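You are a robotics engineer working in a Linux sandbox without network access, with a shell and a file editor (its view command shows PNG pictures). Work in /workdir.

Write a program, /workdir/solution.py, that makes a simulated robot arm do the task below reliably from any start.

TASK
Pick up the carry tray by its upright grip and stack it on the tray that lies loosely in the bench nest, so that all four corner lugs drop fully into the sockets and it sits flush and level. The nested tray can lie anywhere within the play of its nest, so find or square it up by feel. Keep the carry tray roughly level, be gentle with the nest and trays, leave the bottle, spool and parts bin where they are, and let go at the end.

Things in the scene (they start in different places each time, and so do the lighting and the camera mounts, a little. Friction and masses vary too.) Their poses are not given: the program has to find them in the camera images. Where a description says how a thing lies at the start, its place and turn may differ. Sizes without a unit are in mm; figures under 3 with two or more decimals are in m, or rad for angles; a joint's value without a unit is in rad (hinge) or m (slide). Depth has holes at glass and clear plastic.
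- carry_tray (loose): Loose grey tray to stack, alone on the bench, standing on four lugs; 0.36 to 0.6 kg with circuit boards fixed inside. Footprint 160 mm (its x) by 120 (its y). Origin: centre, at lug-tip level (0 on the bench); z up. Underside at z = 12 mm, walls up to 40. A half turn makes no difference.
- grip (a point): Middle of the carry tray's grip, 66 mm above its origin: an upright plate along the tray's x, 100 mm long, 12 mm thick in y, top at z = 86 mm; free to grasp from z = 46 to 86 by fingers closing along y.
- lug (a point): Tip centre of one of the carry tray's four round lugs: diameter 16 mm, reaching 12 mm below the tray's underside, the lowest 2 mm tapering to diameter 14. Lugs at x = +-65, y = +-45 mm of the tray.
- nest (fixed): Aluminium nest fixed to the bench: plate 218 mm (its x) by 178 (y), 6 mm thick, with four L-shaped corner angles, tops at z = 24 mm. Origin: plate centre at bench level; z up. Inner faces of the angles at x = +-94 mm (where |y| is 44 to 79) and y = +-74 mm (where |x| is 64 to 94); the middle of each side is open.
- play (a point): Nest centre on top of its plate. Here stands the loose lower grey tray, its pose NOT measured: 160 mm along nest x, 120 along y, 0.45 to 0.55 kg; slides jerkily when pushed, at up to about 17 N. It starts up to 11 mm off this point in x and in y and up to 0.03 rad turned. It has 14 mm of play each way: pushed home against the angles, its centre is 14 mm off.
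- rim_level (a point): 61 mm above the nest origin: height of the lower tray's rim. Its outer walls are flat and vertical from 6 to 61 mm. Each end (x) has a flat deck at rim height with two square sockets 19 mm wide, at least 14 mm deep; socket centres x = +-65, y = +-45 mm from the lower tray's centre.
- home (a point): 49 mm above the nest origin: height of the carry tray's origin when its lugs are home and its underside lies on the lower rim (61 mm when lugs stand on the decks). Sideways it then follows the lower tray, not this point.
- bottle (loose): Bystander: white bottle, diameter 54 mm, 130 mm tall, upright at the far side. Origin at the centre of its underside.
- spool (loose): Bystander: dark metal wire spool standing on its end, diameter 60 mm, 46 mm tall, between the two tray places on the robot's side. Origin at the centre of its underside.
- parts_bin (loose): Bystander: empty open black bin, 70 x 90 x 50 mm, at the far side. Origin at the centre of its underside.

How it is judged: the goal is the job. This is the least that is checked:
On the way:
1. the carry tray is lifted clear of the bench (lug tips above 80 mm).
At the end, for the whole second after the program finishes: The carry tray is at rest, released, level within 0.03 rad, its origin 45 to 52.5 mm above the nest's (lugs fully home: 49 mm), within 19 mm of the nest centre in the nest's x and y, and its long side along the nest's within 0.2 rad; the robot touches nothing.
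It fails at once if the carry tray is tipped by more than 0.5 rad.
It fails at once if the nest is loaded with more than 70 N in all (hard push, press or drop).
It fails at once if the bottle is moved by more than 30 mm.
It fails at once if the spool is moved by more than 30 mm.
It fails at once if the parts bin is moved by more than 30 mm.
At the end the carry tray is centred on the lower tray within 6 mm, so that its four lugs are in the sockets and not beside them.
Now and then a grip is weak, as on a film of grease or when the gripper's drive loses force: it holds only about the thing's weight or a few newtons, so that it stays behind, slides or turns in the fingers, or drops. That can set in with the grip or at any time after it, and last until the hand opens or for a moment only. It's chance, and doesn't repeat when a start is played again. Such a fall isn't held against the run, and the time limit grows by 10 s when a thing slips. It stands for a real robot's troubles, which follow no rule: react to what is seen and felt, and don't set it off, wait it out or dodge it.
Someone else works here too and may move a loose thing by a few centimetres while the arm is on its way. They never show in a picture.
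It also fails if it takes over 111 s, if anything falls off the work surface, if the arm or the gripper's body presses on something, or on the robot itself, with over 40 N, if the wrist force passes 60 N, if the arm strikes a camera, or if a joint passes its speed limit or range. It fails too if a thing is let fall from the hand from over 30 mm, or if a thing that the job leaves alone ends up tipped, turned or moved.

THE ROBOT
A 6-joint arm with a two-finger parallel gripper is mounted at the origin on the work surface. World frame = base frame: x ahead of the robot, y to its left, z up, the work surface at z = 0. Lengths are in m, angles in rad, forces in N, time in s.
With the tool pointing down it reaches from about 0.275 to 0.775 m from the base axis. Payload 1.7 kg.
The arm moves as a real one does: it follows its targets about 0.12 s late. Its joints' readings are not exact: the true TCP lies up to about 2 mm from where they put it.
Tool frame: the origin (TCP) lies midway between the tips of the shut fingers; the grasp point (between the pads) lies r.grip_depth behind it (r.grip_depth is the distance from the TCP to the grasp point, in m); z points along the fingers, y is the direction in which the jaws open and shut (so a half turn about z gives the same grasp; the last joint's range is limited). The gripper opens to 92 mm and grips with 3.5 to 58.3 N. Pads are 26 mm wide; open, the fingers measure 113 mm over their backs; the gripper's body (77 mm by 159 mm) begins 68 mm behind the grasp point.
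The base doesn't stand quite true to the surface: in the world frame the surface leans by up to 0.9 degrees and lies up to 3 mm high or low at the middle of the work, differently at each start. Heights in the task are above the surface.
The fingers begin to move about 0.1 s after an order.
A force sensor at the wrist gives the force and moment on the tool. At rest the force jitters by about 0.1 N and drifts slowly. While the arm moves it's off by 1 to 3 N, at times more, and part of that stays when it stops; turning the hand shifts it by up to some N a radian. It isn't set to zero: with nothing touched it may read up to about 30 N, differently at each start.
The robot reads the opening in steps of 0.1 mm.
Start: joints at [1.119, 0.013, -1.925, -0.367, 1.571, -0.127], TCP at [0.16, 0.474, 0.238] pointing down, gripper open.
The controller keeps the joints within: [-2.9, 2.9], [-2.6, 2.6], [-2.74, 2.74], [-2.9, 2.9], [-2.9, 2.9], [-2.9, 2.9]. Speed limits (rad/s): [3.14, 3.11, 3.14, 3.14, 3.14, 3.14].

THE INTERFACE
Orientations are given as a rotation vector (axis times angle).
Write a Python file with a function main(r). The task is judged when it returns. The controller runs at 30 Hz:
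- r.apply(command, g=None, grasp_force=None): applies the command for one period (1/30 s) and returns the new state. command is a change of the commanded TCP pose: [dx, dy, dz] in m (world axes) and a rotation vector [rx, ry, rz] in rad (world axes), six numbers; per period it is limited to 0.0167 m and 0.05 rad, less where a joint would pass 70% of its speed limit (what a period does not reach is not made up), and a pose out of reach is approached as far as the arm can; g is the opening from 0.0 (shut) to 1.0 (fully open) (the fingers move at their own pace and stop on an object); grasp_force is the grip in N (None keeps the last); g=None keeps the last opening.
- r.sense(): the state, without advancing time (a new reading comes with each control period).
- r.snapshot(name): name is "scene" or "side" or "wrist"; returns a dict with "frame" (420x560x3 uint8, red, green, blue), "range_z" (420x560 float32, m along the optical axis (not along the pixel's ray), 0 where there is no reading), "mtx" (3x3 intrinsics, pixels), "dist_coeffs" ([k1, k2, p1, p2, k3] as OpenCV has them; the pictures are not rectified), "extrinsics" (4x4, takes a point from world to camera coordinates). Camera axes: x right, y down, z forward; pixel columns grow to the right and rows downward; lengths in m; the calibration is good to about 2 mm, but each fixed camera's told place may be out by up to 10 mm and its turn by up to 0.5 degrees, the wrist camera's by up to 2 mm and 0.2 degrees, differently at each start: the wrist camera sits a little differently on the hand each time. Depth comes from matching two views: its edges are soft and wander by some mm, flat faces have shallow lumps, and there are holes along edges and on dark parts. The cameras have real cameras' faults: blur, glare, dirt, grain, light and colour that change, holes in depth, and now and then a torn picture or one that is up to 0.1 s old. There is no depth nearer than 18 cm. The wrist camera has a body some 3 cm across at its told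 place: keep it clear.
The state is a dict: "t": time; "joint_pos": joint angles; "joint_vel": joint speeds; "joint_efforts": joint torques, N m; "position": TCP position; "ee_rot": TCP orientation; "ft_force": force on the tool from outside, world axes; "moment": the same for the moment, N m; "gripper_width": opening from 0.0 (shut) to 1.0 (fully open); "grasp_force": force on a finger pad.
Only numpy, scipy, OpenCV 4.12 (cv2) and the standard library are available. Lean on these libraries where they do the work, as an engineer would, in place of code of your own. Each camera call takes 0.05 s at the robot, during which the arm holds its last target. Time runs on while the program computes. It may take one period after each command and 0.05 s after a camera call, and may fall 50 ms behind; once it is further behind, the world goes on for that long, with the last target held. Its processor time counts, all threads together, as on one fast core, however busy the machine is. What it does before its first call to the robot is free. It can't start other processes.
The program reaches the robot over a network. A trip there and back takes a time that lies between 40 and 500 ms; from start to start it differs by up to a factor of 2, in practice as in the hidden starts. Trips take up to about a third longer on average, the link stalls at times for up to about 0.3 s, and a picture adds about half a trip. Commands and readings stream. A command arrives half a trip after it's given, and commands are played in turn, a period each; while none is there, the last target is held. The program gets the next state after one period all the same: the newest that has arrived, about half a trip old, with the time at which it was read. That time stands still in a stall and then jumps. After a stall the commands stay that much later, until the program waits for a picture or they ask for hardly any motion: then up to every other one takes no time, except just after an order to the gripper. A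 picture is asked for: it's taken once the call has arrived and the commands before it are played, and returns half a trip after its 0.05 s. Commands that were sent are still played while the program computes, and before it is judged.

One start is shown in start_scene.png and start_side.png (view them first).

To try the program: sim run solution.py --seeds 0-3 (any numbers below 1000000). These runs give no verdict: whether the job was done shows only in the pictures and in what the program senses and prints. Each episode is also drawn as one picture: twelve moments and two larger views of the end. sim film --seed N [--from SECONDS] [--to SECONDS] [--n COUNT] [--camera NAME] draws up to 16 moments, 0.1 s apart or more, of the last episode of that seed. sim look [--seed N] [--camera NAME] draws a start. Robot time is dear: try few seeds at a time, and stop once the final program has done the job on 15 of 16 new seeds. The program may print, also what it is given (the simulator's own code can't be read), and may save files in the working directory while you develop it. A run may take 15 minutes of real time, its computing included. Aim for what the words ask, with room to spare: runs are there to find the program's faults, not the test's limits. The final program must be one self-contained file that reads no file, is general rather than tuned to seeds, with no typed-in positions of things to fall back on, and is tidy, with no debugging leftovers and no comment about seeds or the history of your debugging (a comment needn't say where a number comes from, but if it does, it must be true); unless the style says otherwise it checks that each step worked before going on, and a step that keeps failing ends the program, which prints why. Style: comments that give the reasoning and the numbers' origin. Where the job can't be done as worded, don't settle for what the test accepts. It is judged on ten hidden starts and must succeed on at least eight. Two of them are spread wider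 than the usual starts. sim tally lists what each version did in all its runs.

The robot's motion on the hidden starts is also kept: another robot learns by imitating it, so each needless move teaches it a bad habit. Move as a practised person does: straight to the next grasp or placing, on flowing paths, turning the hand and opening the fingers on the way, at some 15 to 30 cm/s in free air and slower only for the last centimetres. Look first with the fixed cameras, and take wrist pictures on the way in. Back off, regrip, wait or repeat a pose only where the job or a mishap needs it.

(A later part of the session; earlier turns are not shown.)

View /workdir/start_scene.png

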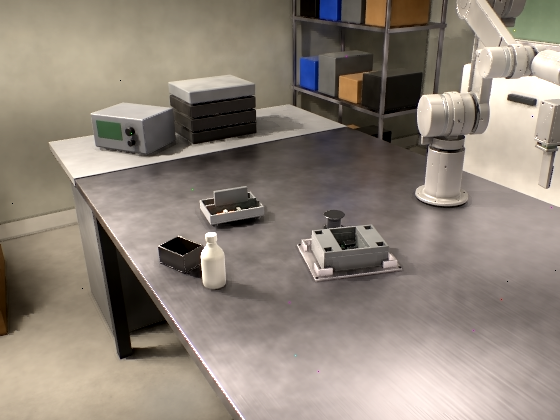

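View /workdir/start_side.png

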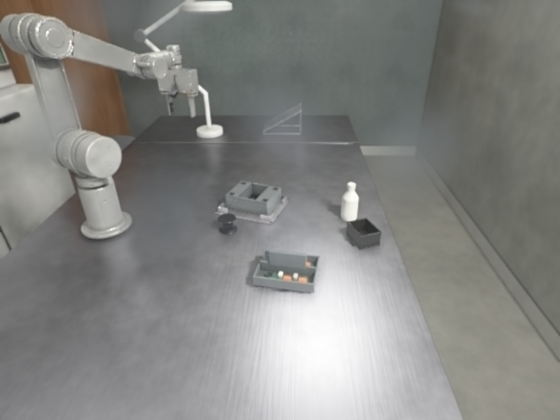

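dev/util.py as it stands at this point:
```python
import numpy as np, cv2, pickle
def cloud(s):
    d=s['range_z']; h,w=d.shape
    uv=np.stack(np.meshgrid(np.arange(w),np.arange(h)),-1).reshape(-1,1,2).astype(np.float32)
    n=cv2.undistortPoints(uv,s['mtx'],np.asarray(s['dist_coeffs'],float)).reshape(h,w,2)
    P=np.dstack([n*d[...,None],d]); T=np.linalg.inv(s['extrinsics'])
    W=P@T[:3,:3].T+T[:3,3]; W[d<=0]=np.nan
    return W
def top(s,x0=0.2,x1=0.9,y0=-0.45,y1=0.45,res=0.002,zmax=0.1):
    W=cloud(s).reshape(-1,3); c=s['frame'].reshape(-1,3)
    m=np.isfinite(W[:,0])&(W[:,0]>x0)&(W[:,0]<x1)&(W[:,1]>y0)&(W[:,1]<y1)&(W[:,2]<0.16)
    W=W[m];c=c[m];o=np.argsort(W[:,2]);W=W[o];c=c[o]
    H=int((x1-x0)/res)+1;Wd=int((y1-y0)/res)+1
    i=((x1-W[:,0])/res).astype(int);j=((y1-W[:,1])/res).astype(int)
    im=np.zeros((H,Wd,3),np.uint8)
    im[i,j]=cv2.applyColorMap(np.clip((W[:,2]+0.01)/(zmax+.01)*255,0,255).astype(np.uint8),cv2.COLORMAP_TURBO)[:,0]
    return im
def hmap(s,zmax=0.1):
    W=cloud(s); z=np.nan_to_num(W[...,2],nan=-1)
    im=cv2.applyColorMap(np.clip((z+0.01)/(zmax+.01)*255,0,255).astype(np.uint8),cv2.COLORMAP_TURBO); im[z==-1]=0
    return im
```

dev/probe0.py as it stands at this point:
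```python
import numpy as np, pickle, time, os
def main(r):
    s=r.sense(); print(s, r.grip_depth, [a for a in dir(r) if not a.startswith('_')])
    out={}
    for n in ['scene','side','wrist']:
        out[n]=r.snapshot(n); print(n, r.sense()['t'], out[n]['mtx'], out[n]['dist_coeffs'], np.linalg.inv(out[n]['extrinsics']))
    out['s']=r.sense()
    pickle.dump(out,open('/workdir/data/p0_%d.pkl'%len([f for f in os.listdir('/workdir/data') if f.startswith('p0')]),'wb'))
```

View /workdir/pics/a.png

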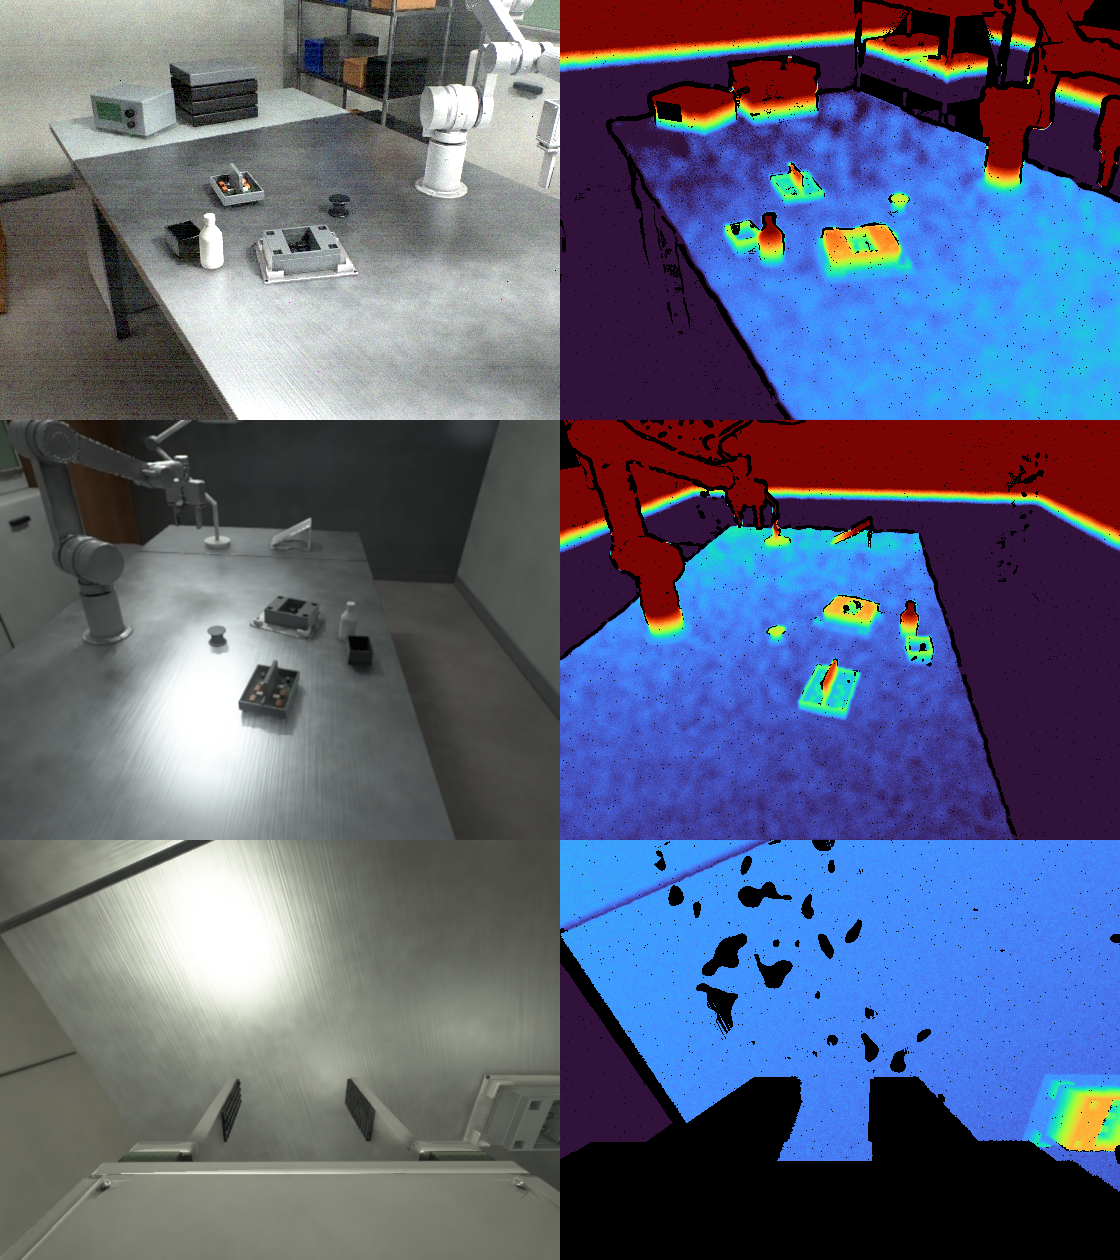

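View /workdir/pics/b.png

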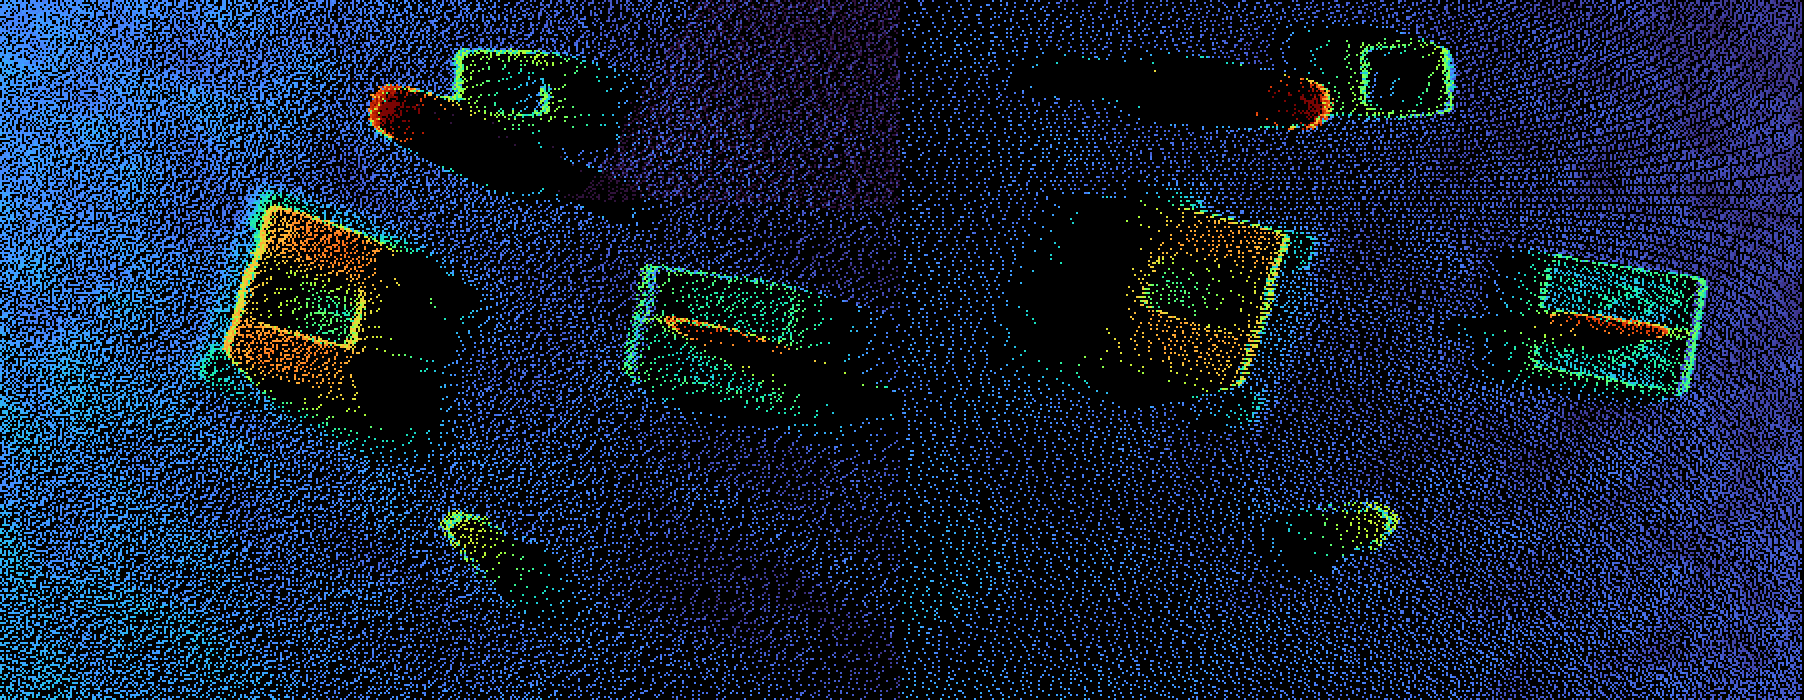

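```bash
cd /workdir; cat > dev/probe1.py <<'E'
import numpy as np, pickle, time, os
from scipy.spatial.transform import Rotation as R
def down(y): return R.from_euler('z',y)*R.from_euler('x',np.pi)
def main(r):
    s=r.sense(); st={'p':s['position'].copy(),'R':R.from_rotvec(s['ee_rot'])}; log=[]; pics=[]
    def ap(c,**k):
        s=r.apply(c,**k); log.append((st['p'].copy(),s)); return s
    def go(p,yaw,T,**k):
        p0=st['p'].copy(); rv=(down(yaw)*st['R'].inv()).as_rotvec(); n=int(T*30); u0=0
        for i in range(1,n+1):
            t=i/n;u=t**3*(10-15*t+6*t*t); st['p']=st['p']+(np.array(p)-p0)*(u-u0)
            ap(np.r_[(np.array(p)-p0)*(u-u0),rv*(u-u0)],**k);u0=u
        st['R']=down(yaw)
    def wait(n,**k):
        for i in range(n): ap(np.zeros(6),**k)
    def pic():
        wait(8); p=r.snapshot('wrist'); p['s']=r.sense(); pics.append(p); print(p['s']['t'],p['s']['position']-st['p'],p['s']['ft_force'],p['s']['gripper_width'],p['s']['grasp_force'])
    go([0.58,0.14,0.14],-0.27,2.5); pic()
    go([0.57,-0.27,0.16],1.33,2.5); pic()
    go([0.57,-0.27,0.105],1.33,.8); pic()
    go([0.57,-0.27,0.060],1.33,.8); pic()
    wait(40,g=0,grasp_force=45); pic()
    go([0.57,-0.27,0.16],1.33,.8); pic()
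    go([0.56,0.15,0.16],-0.27,2.5); pic()
    go([0.57,-0.27,0.16],1.33,2.5); go([0.57,-0.27,0.061],1.33,1.5);wait(10); wait(20,g=1); go([0.57,-0.27,0.12],1.33,.8)
    pickle.dump((pics,log),open('/workdir/data/p1.pkl','wb'))
E
sim run dev/probe1.py --seeds 0 --film; ls pics
python3 - <<'E'
import sys; sys.path.insert(0,'dev')
from util import *
pics,log=pickle.load(open('data/p1.pkl','rb'))
rows=[np.hstack([cv2.resize(x[40:330,130:430],None,fx=2.5,fy=2.5,interpolation=cv2.INTER_CUBIC) for x in (p['frame'][...,::-1],hmap(p,0.2 if i>4 else .1))]) for i,p in enumerate(pics)]
cv2.imwrite('pics/a.png',np.vstack([rows[0],rows[2]]))
cv2.imwrite('pics/b.png',np.vstack([rows[4],rows[6]]))
E
```

View /workdir/pics/a.png

View /workdir/pics/b.png

```text
seed 0: ran (22.43 s)
  peaks (forces smoothed over 0.04 s; joint_speed as a share of its limit): {'wrist_N': 5.75, 'joint_speed': 0.54}
  printed:
    2.9917 [-2.15994935e-05  4.89454225e-04  6.93762293e-04] [ 3.5467025   2.86965242 -7.66336485] 0.9999564933652382 0.0
    6.0583 [7.24916835e-05 3.21404194e-04 5.30893207e-04] [ 2.33351442  4.6360444  -7.55097734] 0.9999564933652382 0.0
    7.425 [ 1.37400929e-04 -2.45090901e-05  4.69849082e-04] [ 2.22242902  4.69264744 -7.71948235] 0.9999564933652382 0.0
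    8.7833 [1.47143064e-06 5.41260594e-05 3.77567027e-04] [ 2.2969981   4.76523443 -7.53057314] 0.9999564933652382 0.0
    10.7083 [2.09030112e-04 2.62762176e-05 5.69857980e-04] [ 1.30872558  4.63745634 -4.86143484] 0.12895366543397868 44.997782707214355
    12.075 [-0.00041981  0.00043482 -0.0007006 ] [  2.36437242   4.74732195 -12.0195992 ] 0.12895366543397868 44.988441467285156
    15.1417 [ 1.51437817e-04 -2.24715649e-05  6.93675885e-04] [  3.35235575   3.00743995 -11.89067611] 0.12895366543397868 44.98879015445709
seed 0 drawn, picture: /workdir/pics/film_2_0.png
1 run
a.png
b.png
film_2_0.png
```

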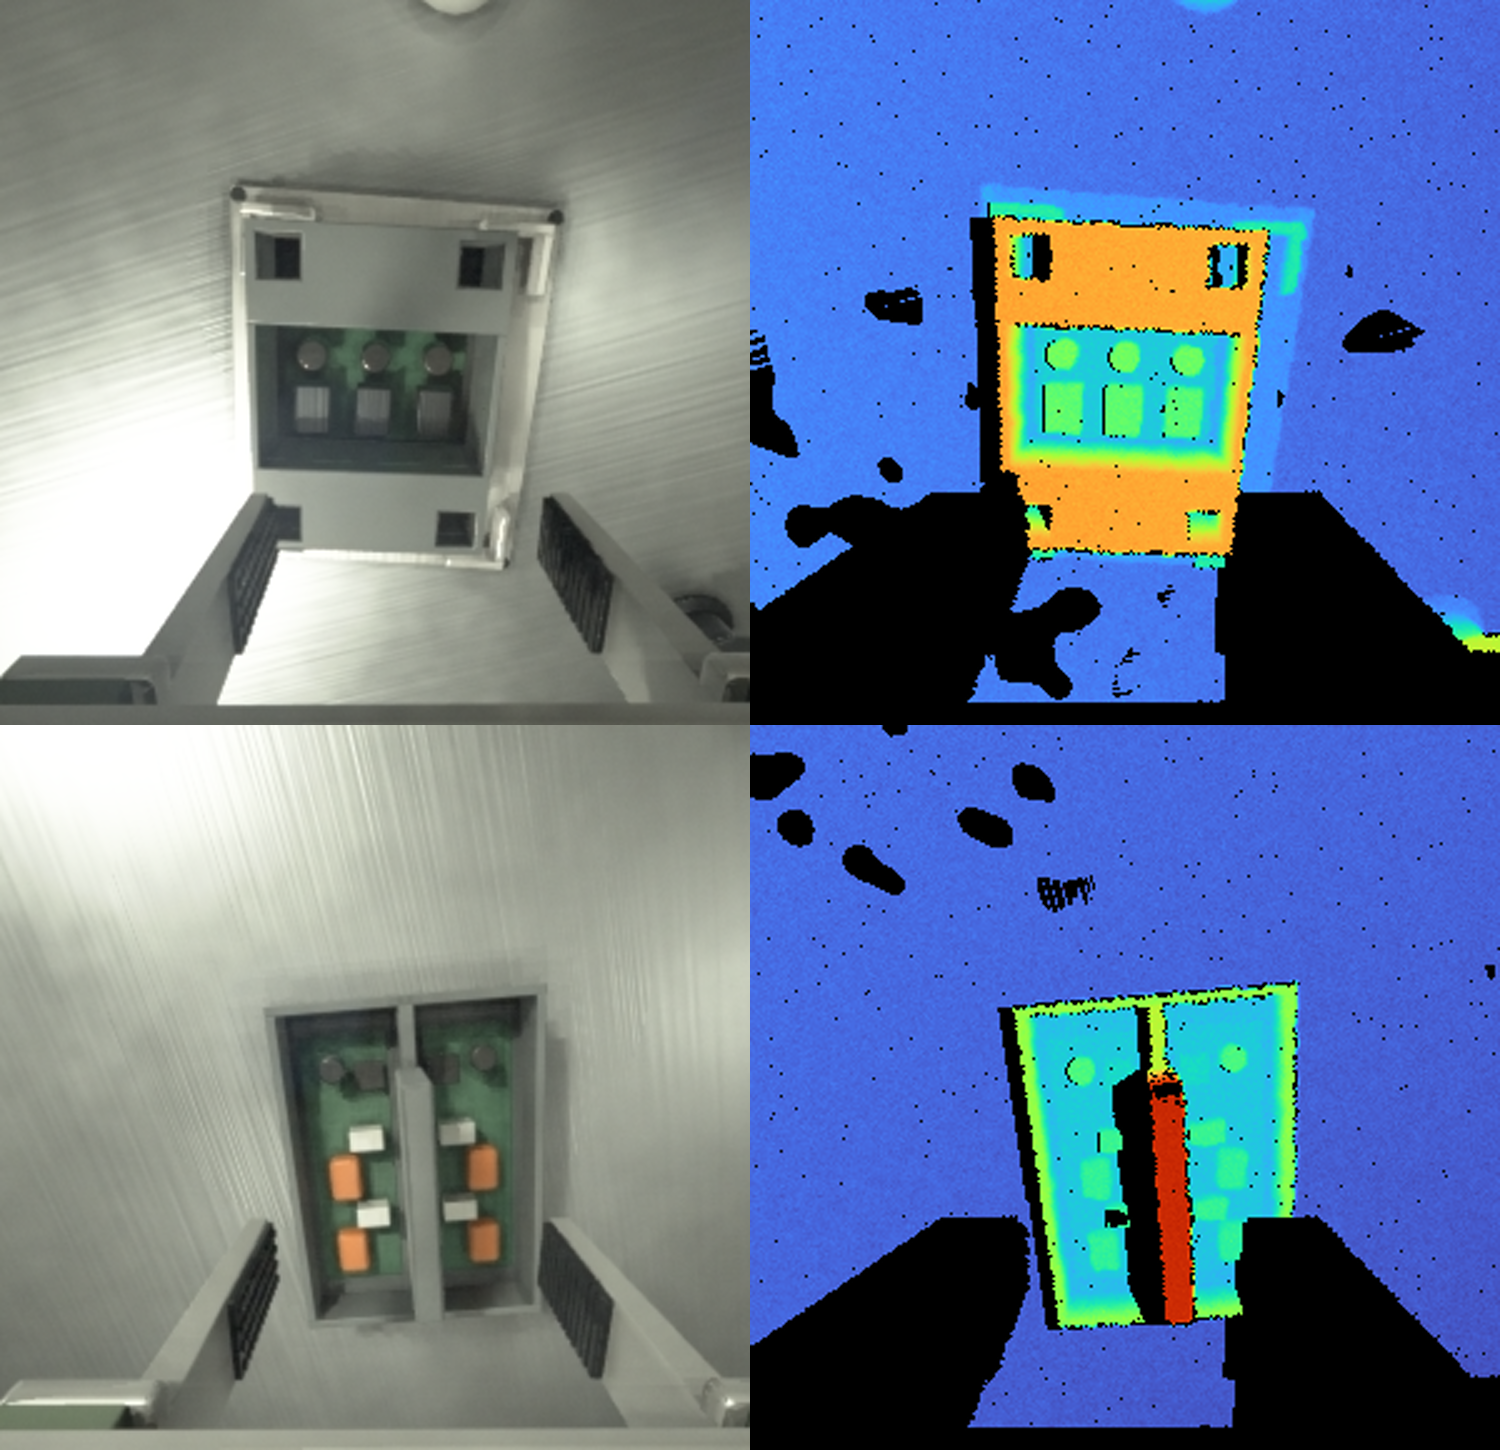

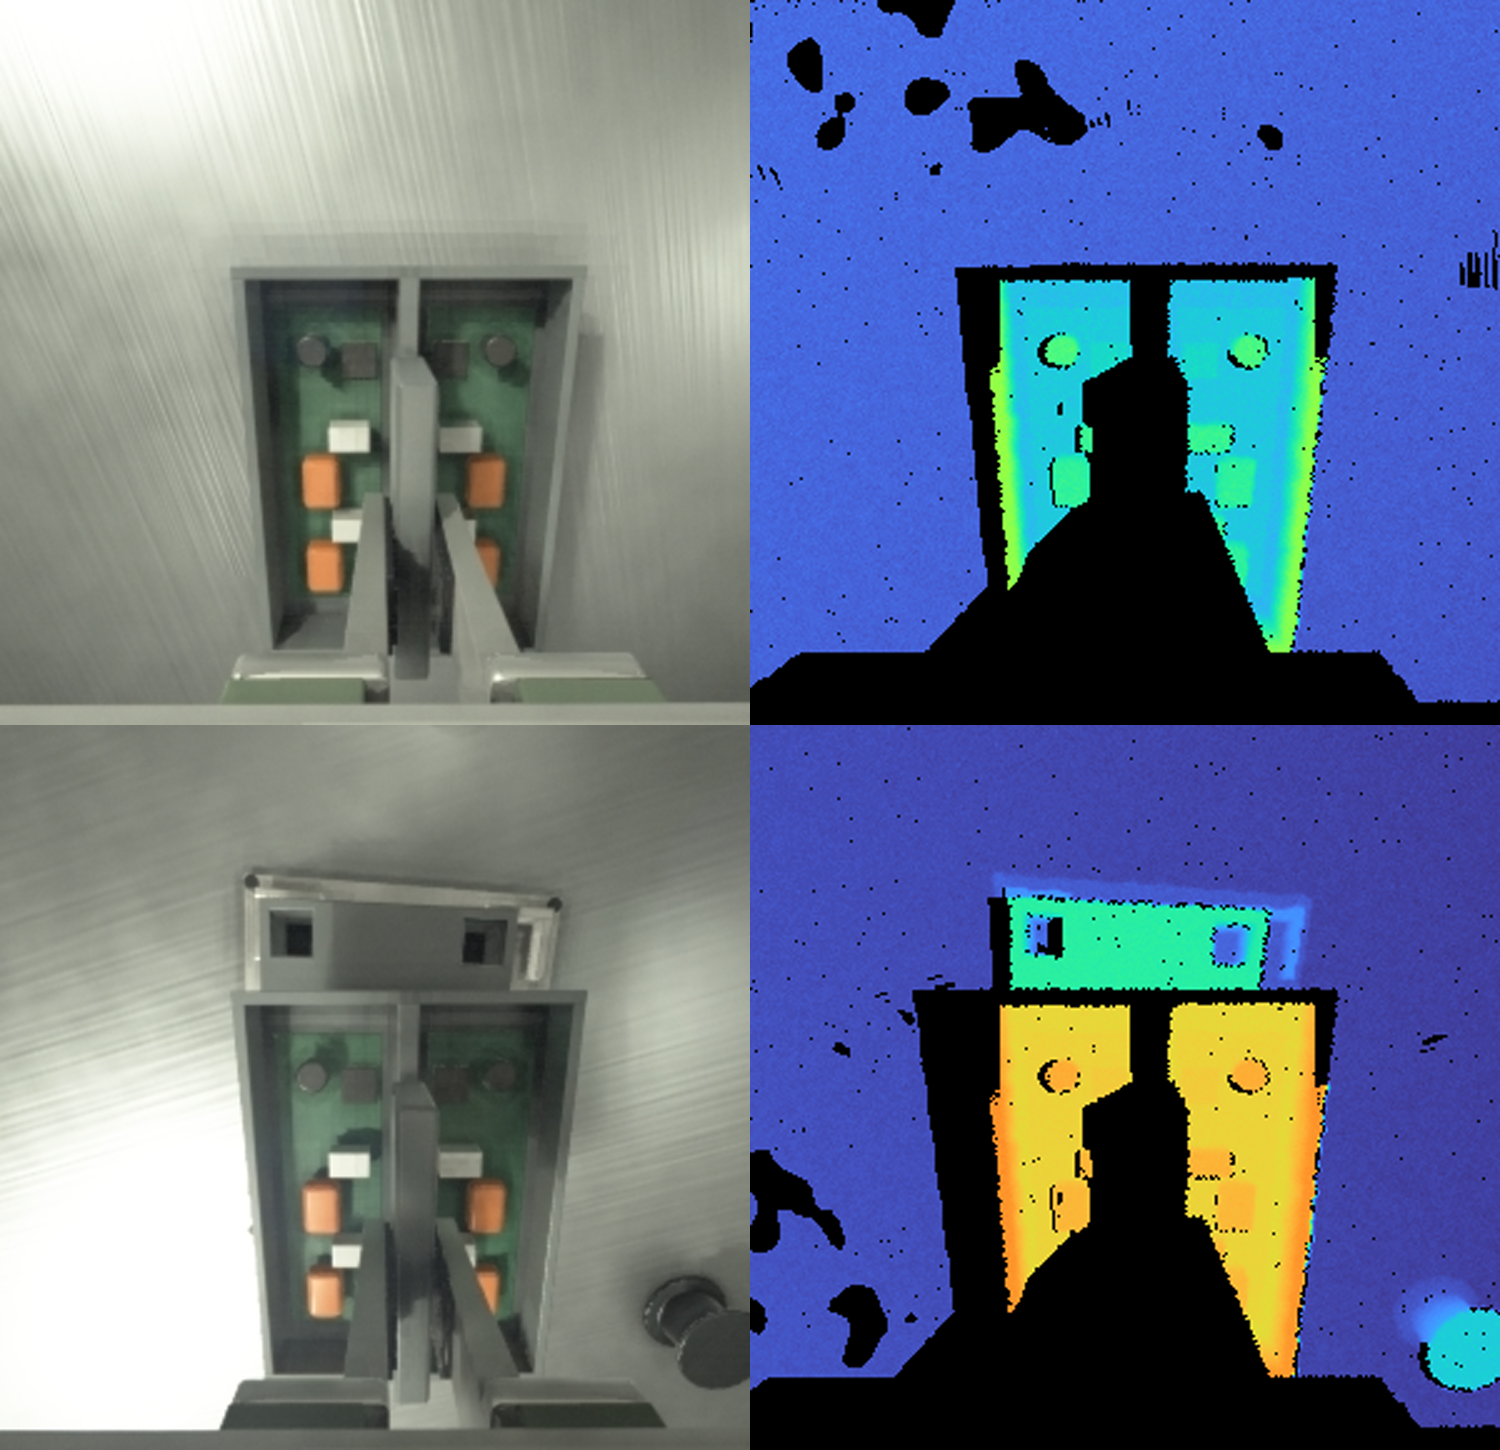

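View /workdir/pics/film_2_0.png

```bash
cd /workdir; python3 - <<'E'
import sys; sys.path.insert(0,'dev')
from util import *
from scipy.spatial.transform import Rotation as R
np.set_printoptions(precision=4,suppress=True,linewidth=170)
pics,log=pickle.load(open('data/p1.pkl','rb'))
for p in pics:
    W=cloud(p).reshape(-1,3);W=W[np.isfinite(W[:,0])]; C=np.linalg.inv(p['extrinsics'])
    m=(abs(W[:,2])<0.015)&(np.hypot(*(W[:,:2]-C[:2,3]).T)<0.25); Q=W[m]
    for it in range(4):
        A=np.c_[Q[:,:2]-[0.58,0],np.ones(len(Q))];c=np.linalg.lstsq(A,Q[:,2],rcond=None)[0];e=Q[:,2]-A@c;Q=Q[abs(e)<3*e.std()]
    T=np.eye(4);T[:3,:3]=R.from_rotvec(p['s']['ee_rot']).as_matrix();T[:3,3]=p['s']['position']
    X=np.linalg.inv(T)@C
    h=W[:,2]-np.c_[W[:,:2]-[0.58,0],np.ones(len(W))]@c
    hh,b=np.histogram(h,np.arange(0.004,0.2,0.001))
    pk=[(round(b[i]*1e3+.5,1),int(hh[i])) for i in range(1,len(hh)-1) if hh[i]>100 and hh[i]>=hh[i-1] and hh[i]>=hh[i+1]]
    print(c,e.std(),X[:3,3],R.from_matrix(X[:3,:3]).as_rotvec(),[(float(a),b) for a,b in pk])
# ortho views
def ortho(p,c,yaw,z,res=0.00025):
    g=np.arange(-0.1,0.1,res);X,Y=np.meshgrid(-g,-g,indexing='ij')
    P=np.stack([c[0]+X*np.cos(yaw)-Y*np.sin(yaw),c[1]+X*np.sin(yaw)+Y*np.cos(yaw),X*0+z],-1)
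    Q=P@p['extrinsics'][:3,:3].T+p['extrinsics'][:3,3];uv=(Q/Q[...,2:])@p['mtx'].T
    im=cv2.remap(p['frame'][...,::-1].copy(),uv[...,0].astype('f'),uv[...,1].astype('f'),cv2.INTER_CUBIC)
    for k in range(0,800,40): im[k,:8]=im[:8,k]=(0,0,255)
    return im
cv2.imwrite('pics/a.png',np.hstack([ortho(pics[0],[0.605,0.14],-0.33,0.066),ortho(pics[3],[0.57,-0.27],1.42,0.04)]))
for c,s in log[::6]:
    if 8.5<s['t']<13 or s['t']>18.5: print(round(s['t'],3),c,s['position'],s['ft_force'],s['moment'],round(s['gripper_width'],3),round(s['grasp_force'],1))
E
```

View /workdir/pics/a.png

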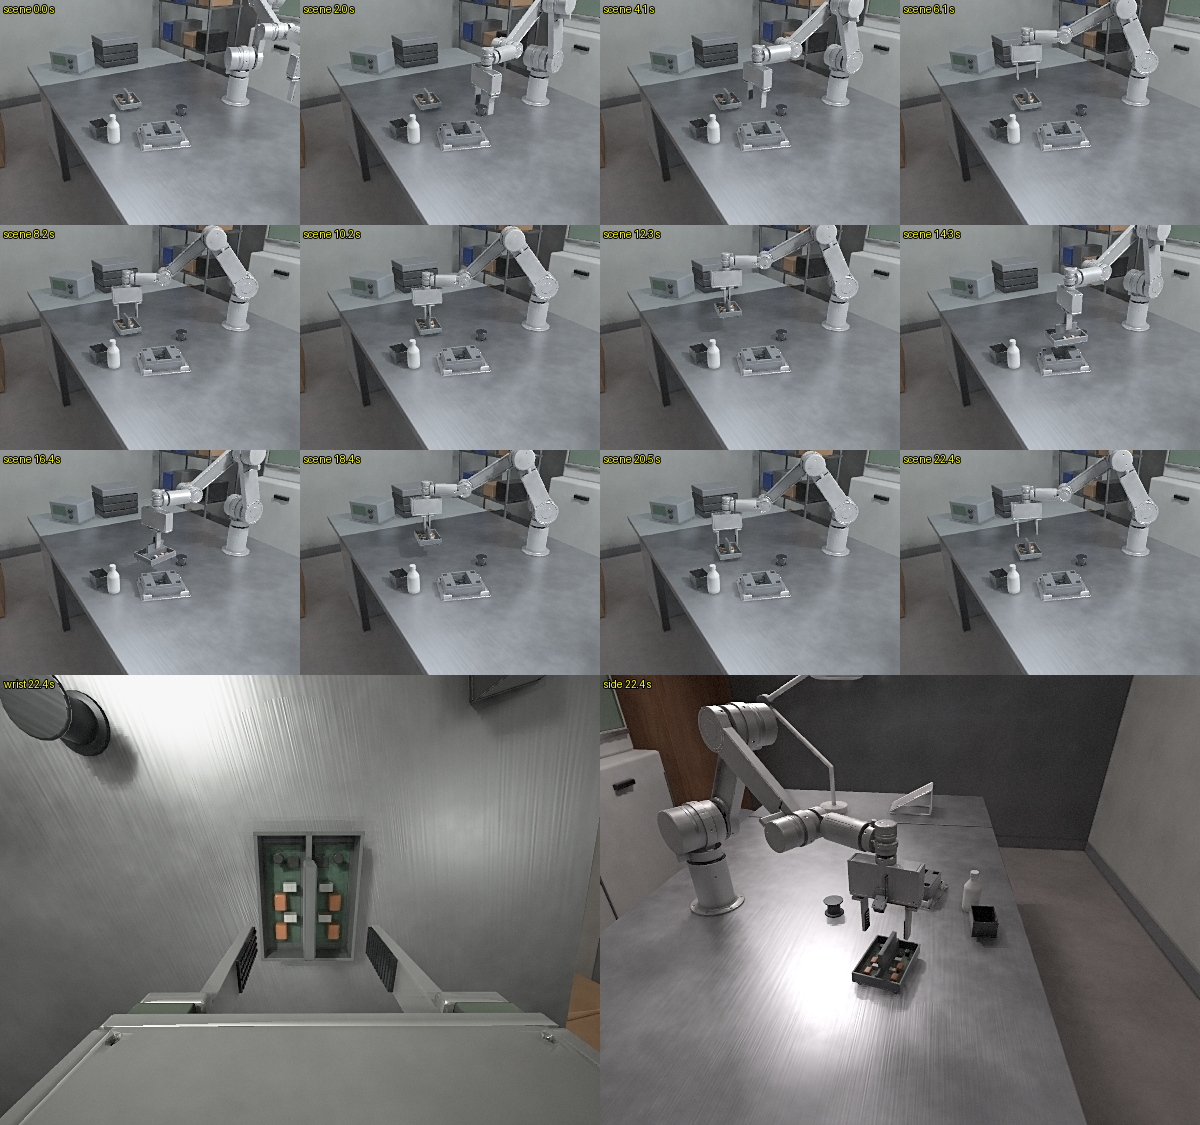

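```text
[0.0002 0.0119 0.004 ] 0.0008360430786730459 [ 0.0831 -0.0085 -0.1616] [-0.2323 -0.2334  1.5578] [(6.5, 939), (10.5, 257), (15.5, 755), (20.5, 304), (23.5, 333), (27.5, 268), (30.5, 536), (36.5, 187), (39.5, 292), (45.5, 125), (60.5, 2850)]
[-0.0037  0.0081  0.0045] 0.0008656218246709438 [ 0.0832 -0.0086 -0.1614] [-0.2327 -0.2337  1.5579] [(17.5, 1262), (24.5, 177), (28.5, 317), (34.5, 108), (39.5, 359), (45.5, 1058), (49.5, 138), (85.5, 290)]
[-0.0037  0.0082  0.0045] 0.000777238985948692 [ 0.0832 -0.0085 -0.1614] [-0.2325 -0.2336  1.5578] [(5.5, 395), (17.5, 1629), (24.5, 181), (29.5, 460), (39.5, 507), (45.5, 186), (85.5, 499)]
[-0.0037  0.008   0.0043] 0.0007126254826417716 [ 0.0832 -0.0085 -0.1614] [-0.2327 -0.2335  1.5578] [(17.5, 2065), (28.5, 508), (34.5, 116), (39.5, 397)]
[-0.0038  0.0079  0.0043] 0.0007101510964924448 [ 0.0832 -0.0085 -0.1614] [-0.2327 -0.2335  1.5578] [(17.5, 1937), (21.5, 270), (28.5, 366), (39.5, 384)]
[-0.0038  0.0081  0.0045] 0.000861140233774678 [ 0.0833 -0.0088 -0.1607] [-0.2313 -0.2342  1.5575] [(45.5, 1101), (49.5, 124), (115.5, 2038), (126.5, 376), (137.5, 370)]
[0.0001 0.0119 0.004 ] 0.000862175698868278 [ 0.0831 -0.0085 -0.1615] [-0.2325 -0.2334  1.5578] [(5.5, 389), (6.5, 389), (23.5, 108), (45.5, 424), (60.5, 1211), (114.5, 1941), (121.5, 122), (125.5, 386), (129.5, 187), (136.5, 336)]
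8.95 [ 0.57 -0.27  0.06] [ 0.57   -0.2699  0.0604] [ 2.0923  4.7689 -7.3793] [ 0.1226 -0.1309 -0.0483] 1.0 0.0
9.158 [ 0.57 -0.27  0.06] [ 0.57   -0.2699  0.0604] [ 2.314   4.6691 -7.4237] [ 0.1137 -0.1405 -0.0501] 0.799 0.0
9.358 [ 0.57 -0.27  0.06] [ 0.5702 -0.2699  0.0605] [ 3.3257  4.682  -7.2311] [ 0.1041 -0.2306 -0.0477] 0.231 0.0
9.55 [ 0.57 -0.27  0.06] [ 0.5702 -0.27    0.0606] [ 1.3654  4.7257 -4.6456] [-0.102   0.26   -0.0374] 0.129 45.0
9.758 [ 0.57 -0.27  0.06] [ 0.5702 -0.27    0.0606] [ 1.3127  4.5496 -4.6757] [-0.1086  0.255  -0.041 ] 0.129 45.0
9.958 [ 0.57 -0.27  0.06] [ 0.5702 -0.27    0.0606] [ 1.4589  4.5836 -4.6501] [-0.1094  0.251  -0.0317] 0.129 45.0
10.158 [ 0.57 -0.27  0.06] [ 0.5702 -0.27    0.0606] [ 1.4154  4.7181 -4.6485] [-0.1096  0.2613 -0.0388] 0.129 45.0
10.358 [ 0.57 -0.27  0.06] [ 0.5702 -0.27    0.0606] [ 1.3984  4.5419 -4.6506] [-0.1119  0.2541 -0.0466] 0.129 45.0
10.883 [ 0.57   -0.27    0.0665] [ 0.5702 -0.27    0.0606] [ 1.3297  4.6958 -4.5063] [-0.1087  0.254  -0.0426] 0.129 45.0
11.083 [ 0.57   -0.27    0.1022] [ 0.5697 -0.2697  0.0606] [ 3.071   3.2303 -8.847 ] [-0.3781 -0.2226  0.0031] 0.129 45.0
11.275 [ 0.57   -0.27    0.1448] [ 0.5661 -0.2674  0.0773] [  1.2524   4.8384 -12.5891] [ 0.0885 -0.1171 -0.0522] 0.129 45.0
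11.475 [ 0.57   -0.27    0.1599] [ 0.5679 -0.2686  0.124 ] [  2.5571   4.3872 -13.3606] [ 0.085  -0.1475 -0.0538] 0.129 45.0
11.675 [ 0.57 -0.27  0.16] [ 0.5692 -0.2693  0.1556] [  2.1113   3.8733 -10.3656] [ 0.0847 -0.1386 -0.0453] 0.129 45.0
12.183 [ 0.57   -0.2697  0.16  ] [ 0.5698 -0.2697  0.1596] [  2.2932   4.678  -11.9387] [ 0.0813 -0.1401 -0.0503] 0.129 45.0
12.383 [ 0.5699 -0.264   0.16  ] [ 0.5698 -0.2698  0.1597] [  2.0758   4.866  -11.8978] [ 0.0758 -0.1234 -0.0524] 0.129 45.0
12.583 [ 0.5694 -0.2457  0.16  ] [ 0.5704 -0.268   0.1616] [  2.5947   4.393  -11.5863] [ 0.0216 -0.1624 -0.051 ] 0.129 45.0
12.783 [ 0.5686 -0.2122  0.16  ] [ 0.5696 -0.2544  0.1606] [  1.5247   4.2583 -11.6967] [ 0.0337 -0.1275 -0.0448] 0.129 45.0
12.983 [ 0.5675 -0.1646  0.16  ] [ 0.5691 -0.2272  0.1607] [  2.4382   3.2404 -11.3498] [ 0.0188 -0.1257 -0.0447] 0.129 45.0
18.675 [ 0.57   -0.27    0.0786] [ 0.57   -0.2697  0.113 ] [  2.6219   4.7214 -11.7266] [ 0.0905 -0.1305 -0.0556] 0.129 45.0
18.883 [ 0.57   -0.27    0.0652] [ 0.5698 -0.2696  0.0879] [  2.6051   5.2481 -11.8546] [ 0.0939 -0.139  -0.0443] 0.129 45.0
19.083 [ 0.57   -0.27    0.0611] [ 0.5698 -0.2696  0.0703] [  1.7457   4.6123 -12.6392] [ 0.0889 -0.1267 -0.052 ] 0.129 45.0
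19.283 [ 0.57  -0.27   0.061] [ 0.57   -0.2697  0.0625] [  1.8099   4.6932 -12.2354] [ 0.0956 -0.1299 -0.0534] 0.129 45.0
19.475 [ 0.57  -0.27   0.061] [ 0.5703 -0.2699  0.0619] [  2.0493   4.5406 -12.1397] [ 0.0827 -0.1253 -0.0513] 0.129 45.0
19.683 [ 0.57  -0.27   0.061] [ 0.5703 -0.2699  0.0619] [  2.2022   4.716  -11.8764] [ 0.1008 -0.1339 -0.0559] 0.129 45.0
19.883 [ 0.57  -0.27   0.061] [ 0.5707 -0.2701  0.0623] [ 2.0522  4.6552 -7.515 ] [ 0.1173 -0.1267 -0.0524] 0.352 0.0
20.083 [ 0.57  -0.27   0.061] [ 0.5707 -0.2701  0.0623] [ 2.0263  4.7084 -7.4831] [ 0.1295 -0.1373 -0.0549] 0.911 0.0
20.283 [ 0.57   -0.27    0.0631] [ 0.5707 -0.2701  0.0623] [ 2.0241  4.5851 -7.3932] [ 0.1248 -0.1359 -0.0449] 0.999 0.0
20.483 [ 0.57   -0.27    0.0815] [ 0.5705 -0.27    0.0622] [ 2.213   4.6127 -7.3443] [ 0.1182 -0.1458 -0.0473] 1.0 0.0
20.683 [ 0.57   -0.27    0.1076] [ 0.5677 -0.2683  0.0656] [ 2.6773  4.4021 -8.8773] [ 0.1267 -0.1353 -0.0471] 1.0 0.0
20.883 [ 0.57   -0.27    0.1197] [ 0.5693 -0.2693  0.0947] [ 2.5451  4.2496 -7.4976] [ 0.118  -0.1413 -0.0559] 1.0 0.0
```

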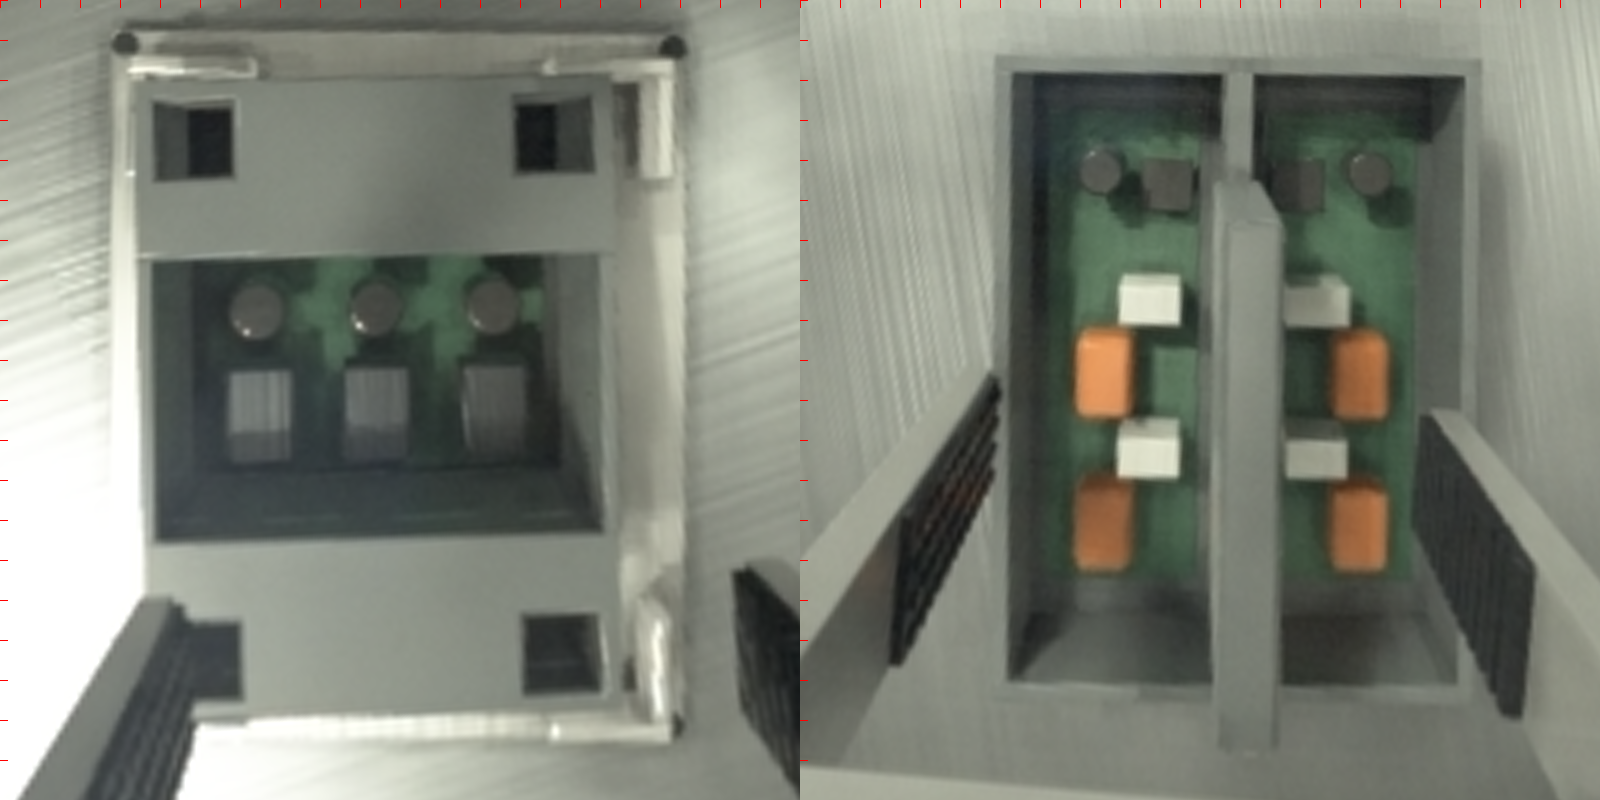

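```bash
cd /workdir; sed -i 's/; print(n, r.sense.*$//; s/; print(s, r.grip.*$//' dev/probe0.py; sed -i "s/%len(\[f for.*\])/%time.time_ns()/" dev/probe0.py; cat dev/probe0.py; sim run dev/probe0.py --seeds 1-6 | grep seed; ls data
python3 - <<'E'
import sys,glob; sys.path.insert(0,'dev')
from util import *
fs=sorted(glob.glob('data/p0_*'))[1:]
ims=[]
for f in fs:
    o=pickle.load(open(f,'rb'))
    ims.append(np.hstack([cv2.resize(o['scene']['frame'][...,::-1],(468,351)),np.maximum(top(o['side']),0)]))
cv2.imwrite('pics/a.png',np.hstack([np.vstack(ims[:3]),np.vstack(ims[3:6])]))
E
```

View /workdir/pics/a.png

```text
import numpy as np, pickle, time, os
def main(r):
    s=r.sense()
    out={}
    for n in ['scene','side','wrist']:
        out[n]=r.snapshot(n)
    out['s']=r.sense()
    pickle.dump(out,open('/workdir/data/p0_%d.pkl'%time.time_ns(),'wb'))
seed 1: ran (2.38 s)
seed 2: ran (2.02 s)
seed 3: ran (2.29 s)
seed 4: ran (2.25 s)
seed 5: ran (1.96 s)
seed 6: ran (2.04 s)
p0_0.pkl
p0_1799221799842417886.pkl
p0_1799221800013346936.pkl
p0_1799221800143089318.pkl
p0_1799221800186896095.pkl
p0_1799221802638273249.pkl
p0_1799221802990545528.pkl
p1.pkl
Traceback (most recent call last):
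  File "<stdin>", line 7, in <module>
ValueError: all the input array dimensions except for the concatenation axis must match exactly, but along dimension 0, the array at index 0 has size 351 and the array at index 1 has size 350
```

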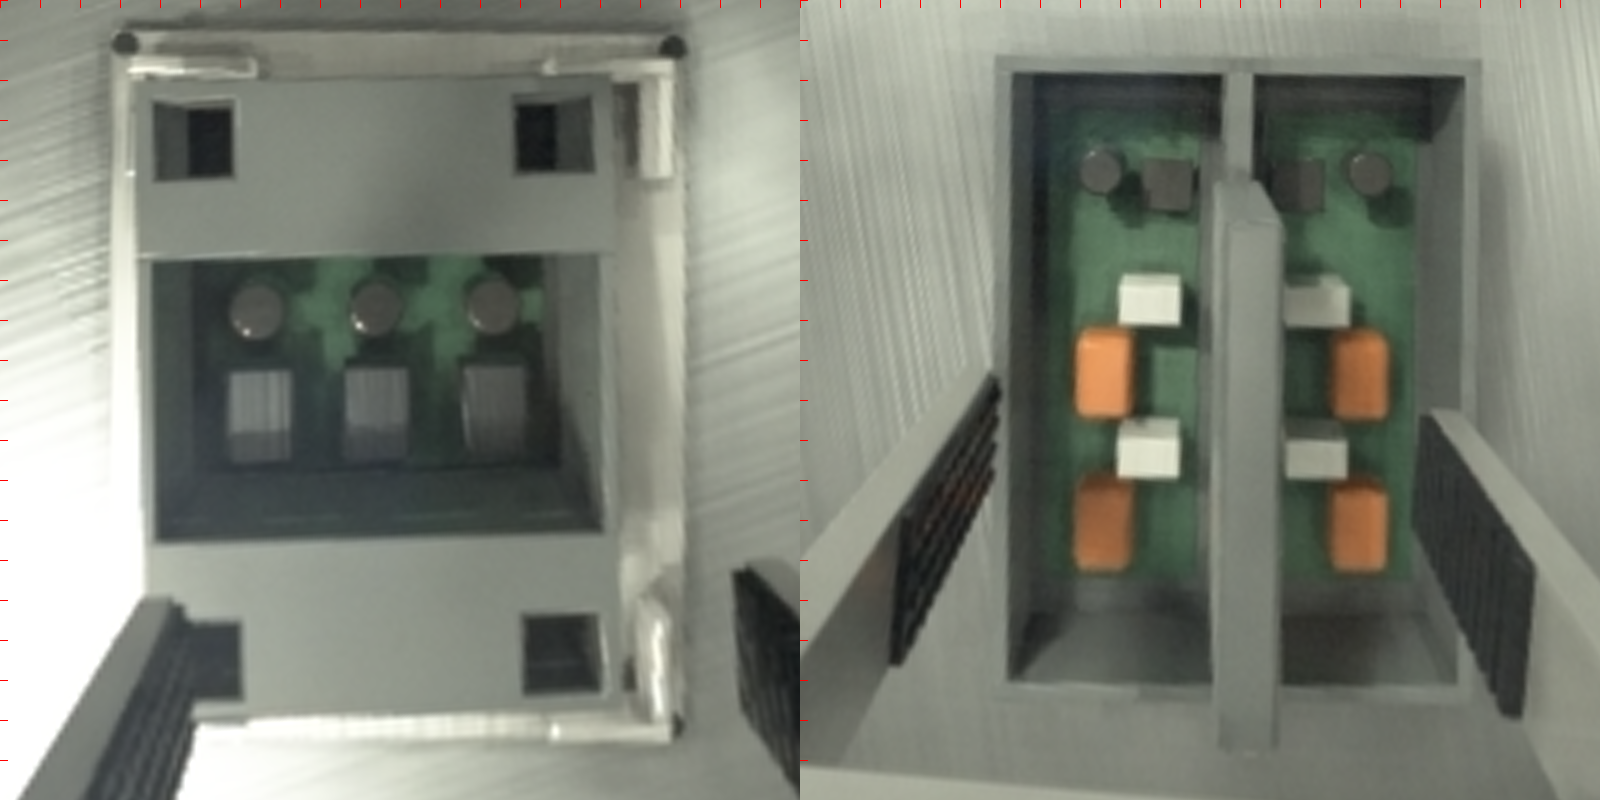

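```bash
cd /workdir; python3 - <<'E'
import sys,glob; sys.path.insert(0,'dev')
from util import *
fs=sorted(glob.glob('data/p0_*'))[1:]
ims=[]
for f in fs:
    o=pickle.load(open(f,'rb'))
    ims.append(np.hstack([cv2.resize(o['scene']['frame'][...,::-1],(468,350)),np.maximum(top(o['side']),top(o['scene']))]))
    print([np.round(np.linalg.inv(o[n]['extrinsics'])[:3,3],3) for n in ['scene','side','wrist']],o['s']['t'],o['wrist']['mtx'][:2].ravel(),o['wrist']['dist_coeffs'])
cv2.imwrite('pics/a.png',np.hstack([np.vstack(ims[:3]),np.vstack(ims[3:6])]))
E
```

View /workdir/pics/a.png

```text
[array([1.221, 1.074, 0.696]), array([ 0.659, -0.996,  0.675]), array([0.178, 0.555, 0.4  ])] 0.6583 [202.48566722   0.         281.72108731   0.         202.60329489
 212.66902801] [0. 0. 0. 0. 0.]
[array([1.217, 1.052, 0.65 ]), array([ 0.672, -0.995,  0.663]), array([0.178, 0.555, 0.4  ])] 0.9833 [202.48566722   0.         281.72108731   0.         202.60329489
 212.66902801] [0. 0. 0. 0. 0.]
[array([1.226, 1.092, 0.682]), array([ 0.685, -1.022,  0.683]), array([0.178, 0.555, 0.4  ])] 0.8667 [202.48566722   0.         281.72108731   0.         202.60329489
 212.66902801] [0. 0. 0. 0. 0.]
[array([1.213, 1.064, 0.697]), array([ 0.634, -0.984,  0.645]), array([0.178, 0.555, 0.399])] 0.9 [202.48566722   0.         281.72108731   0.         202.60329489
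 212.66902801] [0. 0. 0. 0. 0.]
[array([1.213, 1.053, 0.698]), array([ 0.645, -1.008,  0.657]), array([0.178, 0.555, 0.4  ])] 0.6 [202.48566722   0.         281.72108731   0.         202.60329489
 212.66902801] [0. 0. 0. 0. 0.]
[array([1.214, 1.068, 0.692]), array([ 0.67 , -1.007,  0.664]), array([0.178, 0.555, 0.4  ])] 0.675 [202.48566722   0.         281.72108731   0.         202.60329489
 212.66902801] [0. 0. 0. 0. 0.]
```

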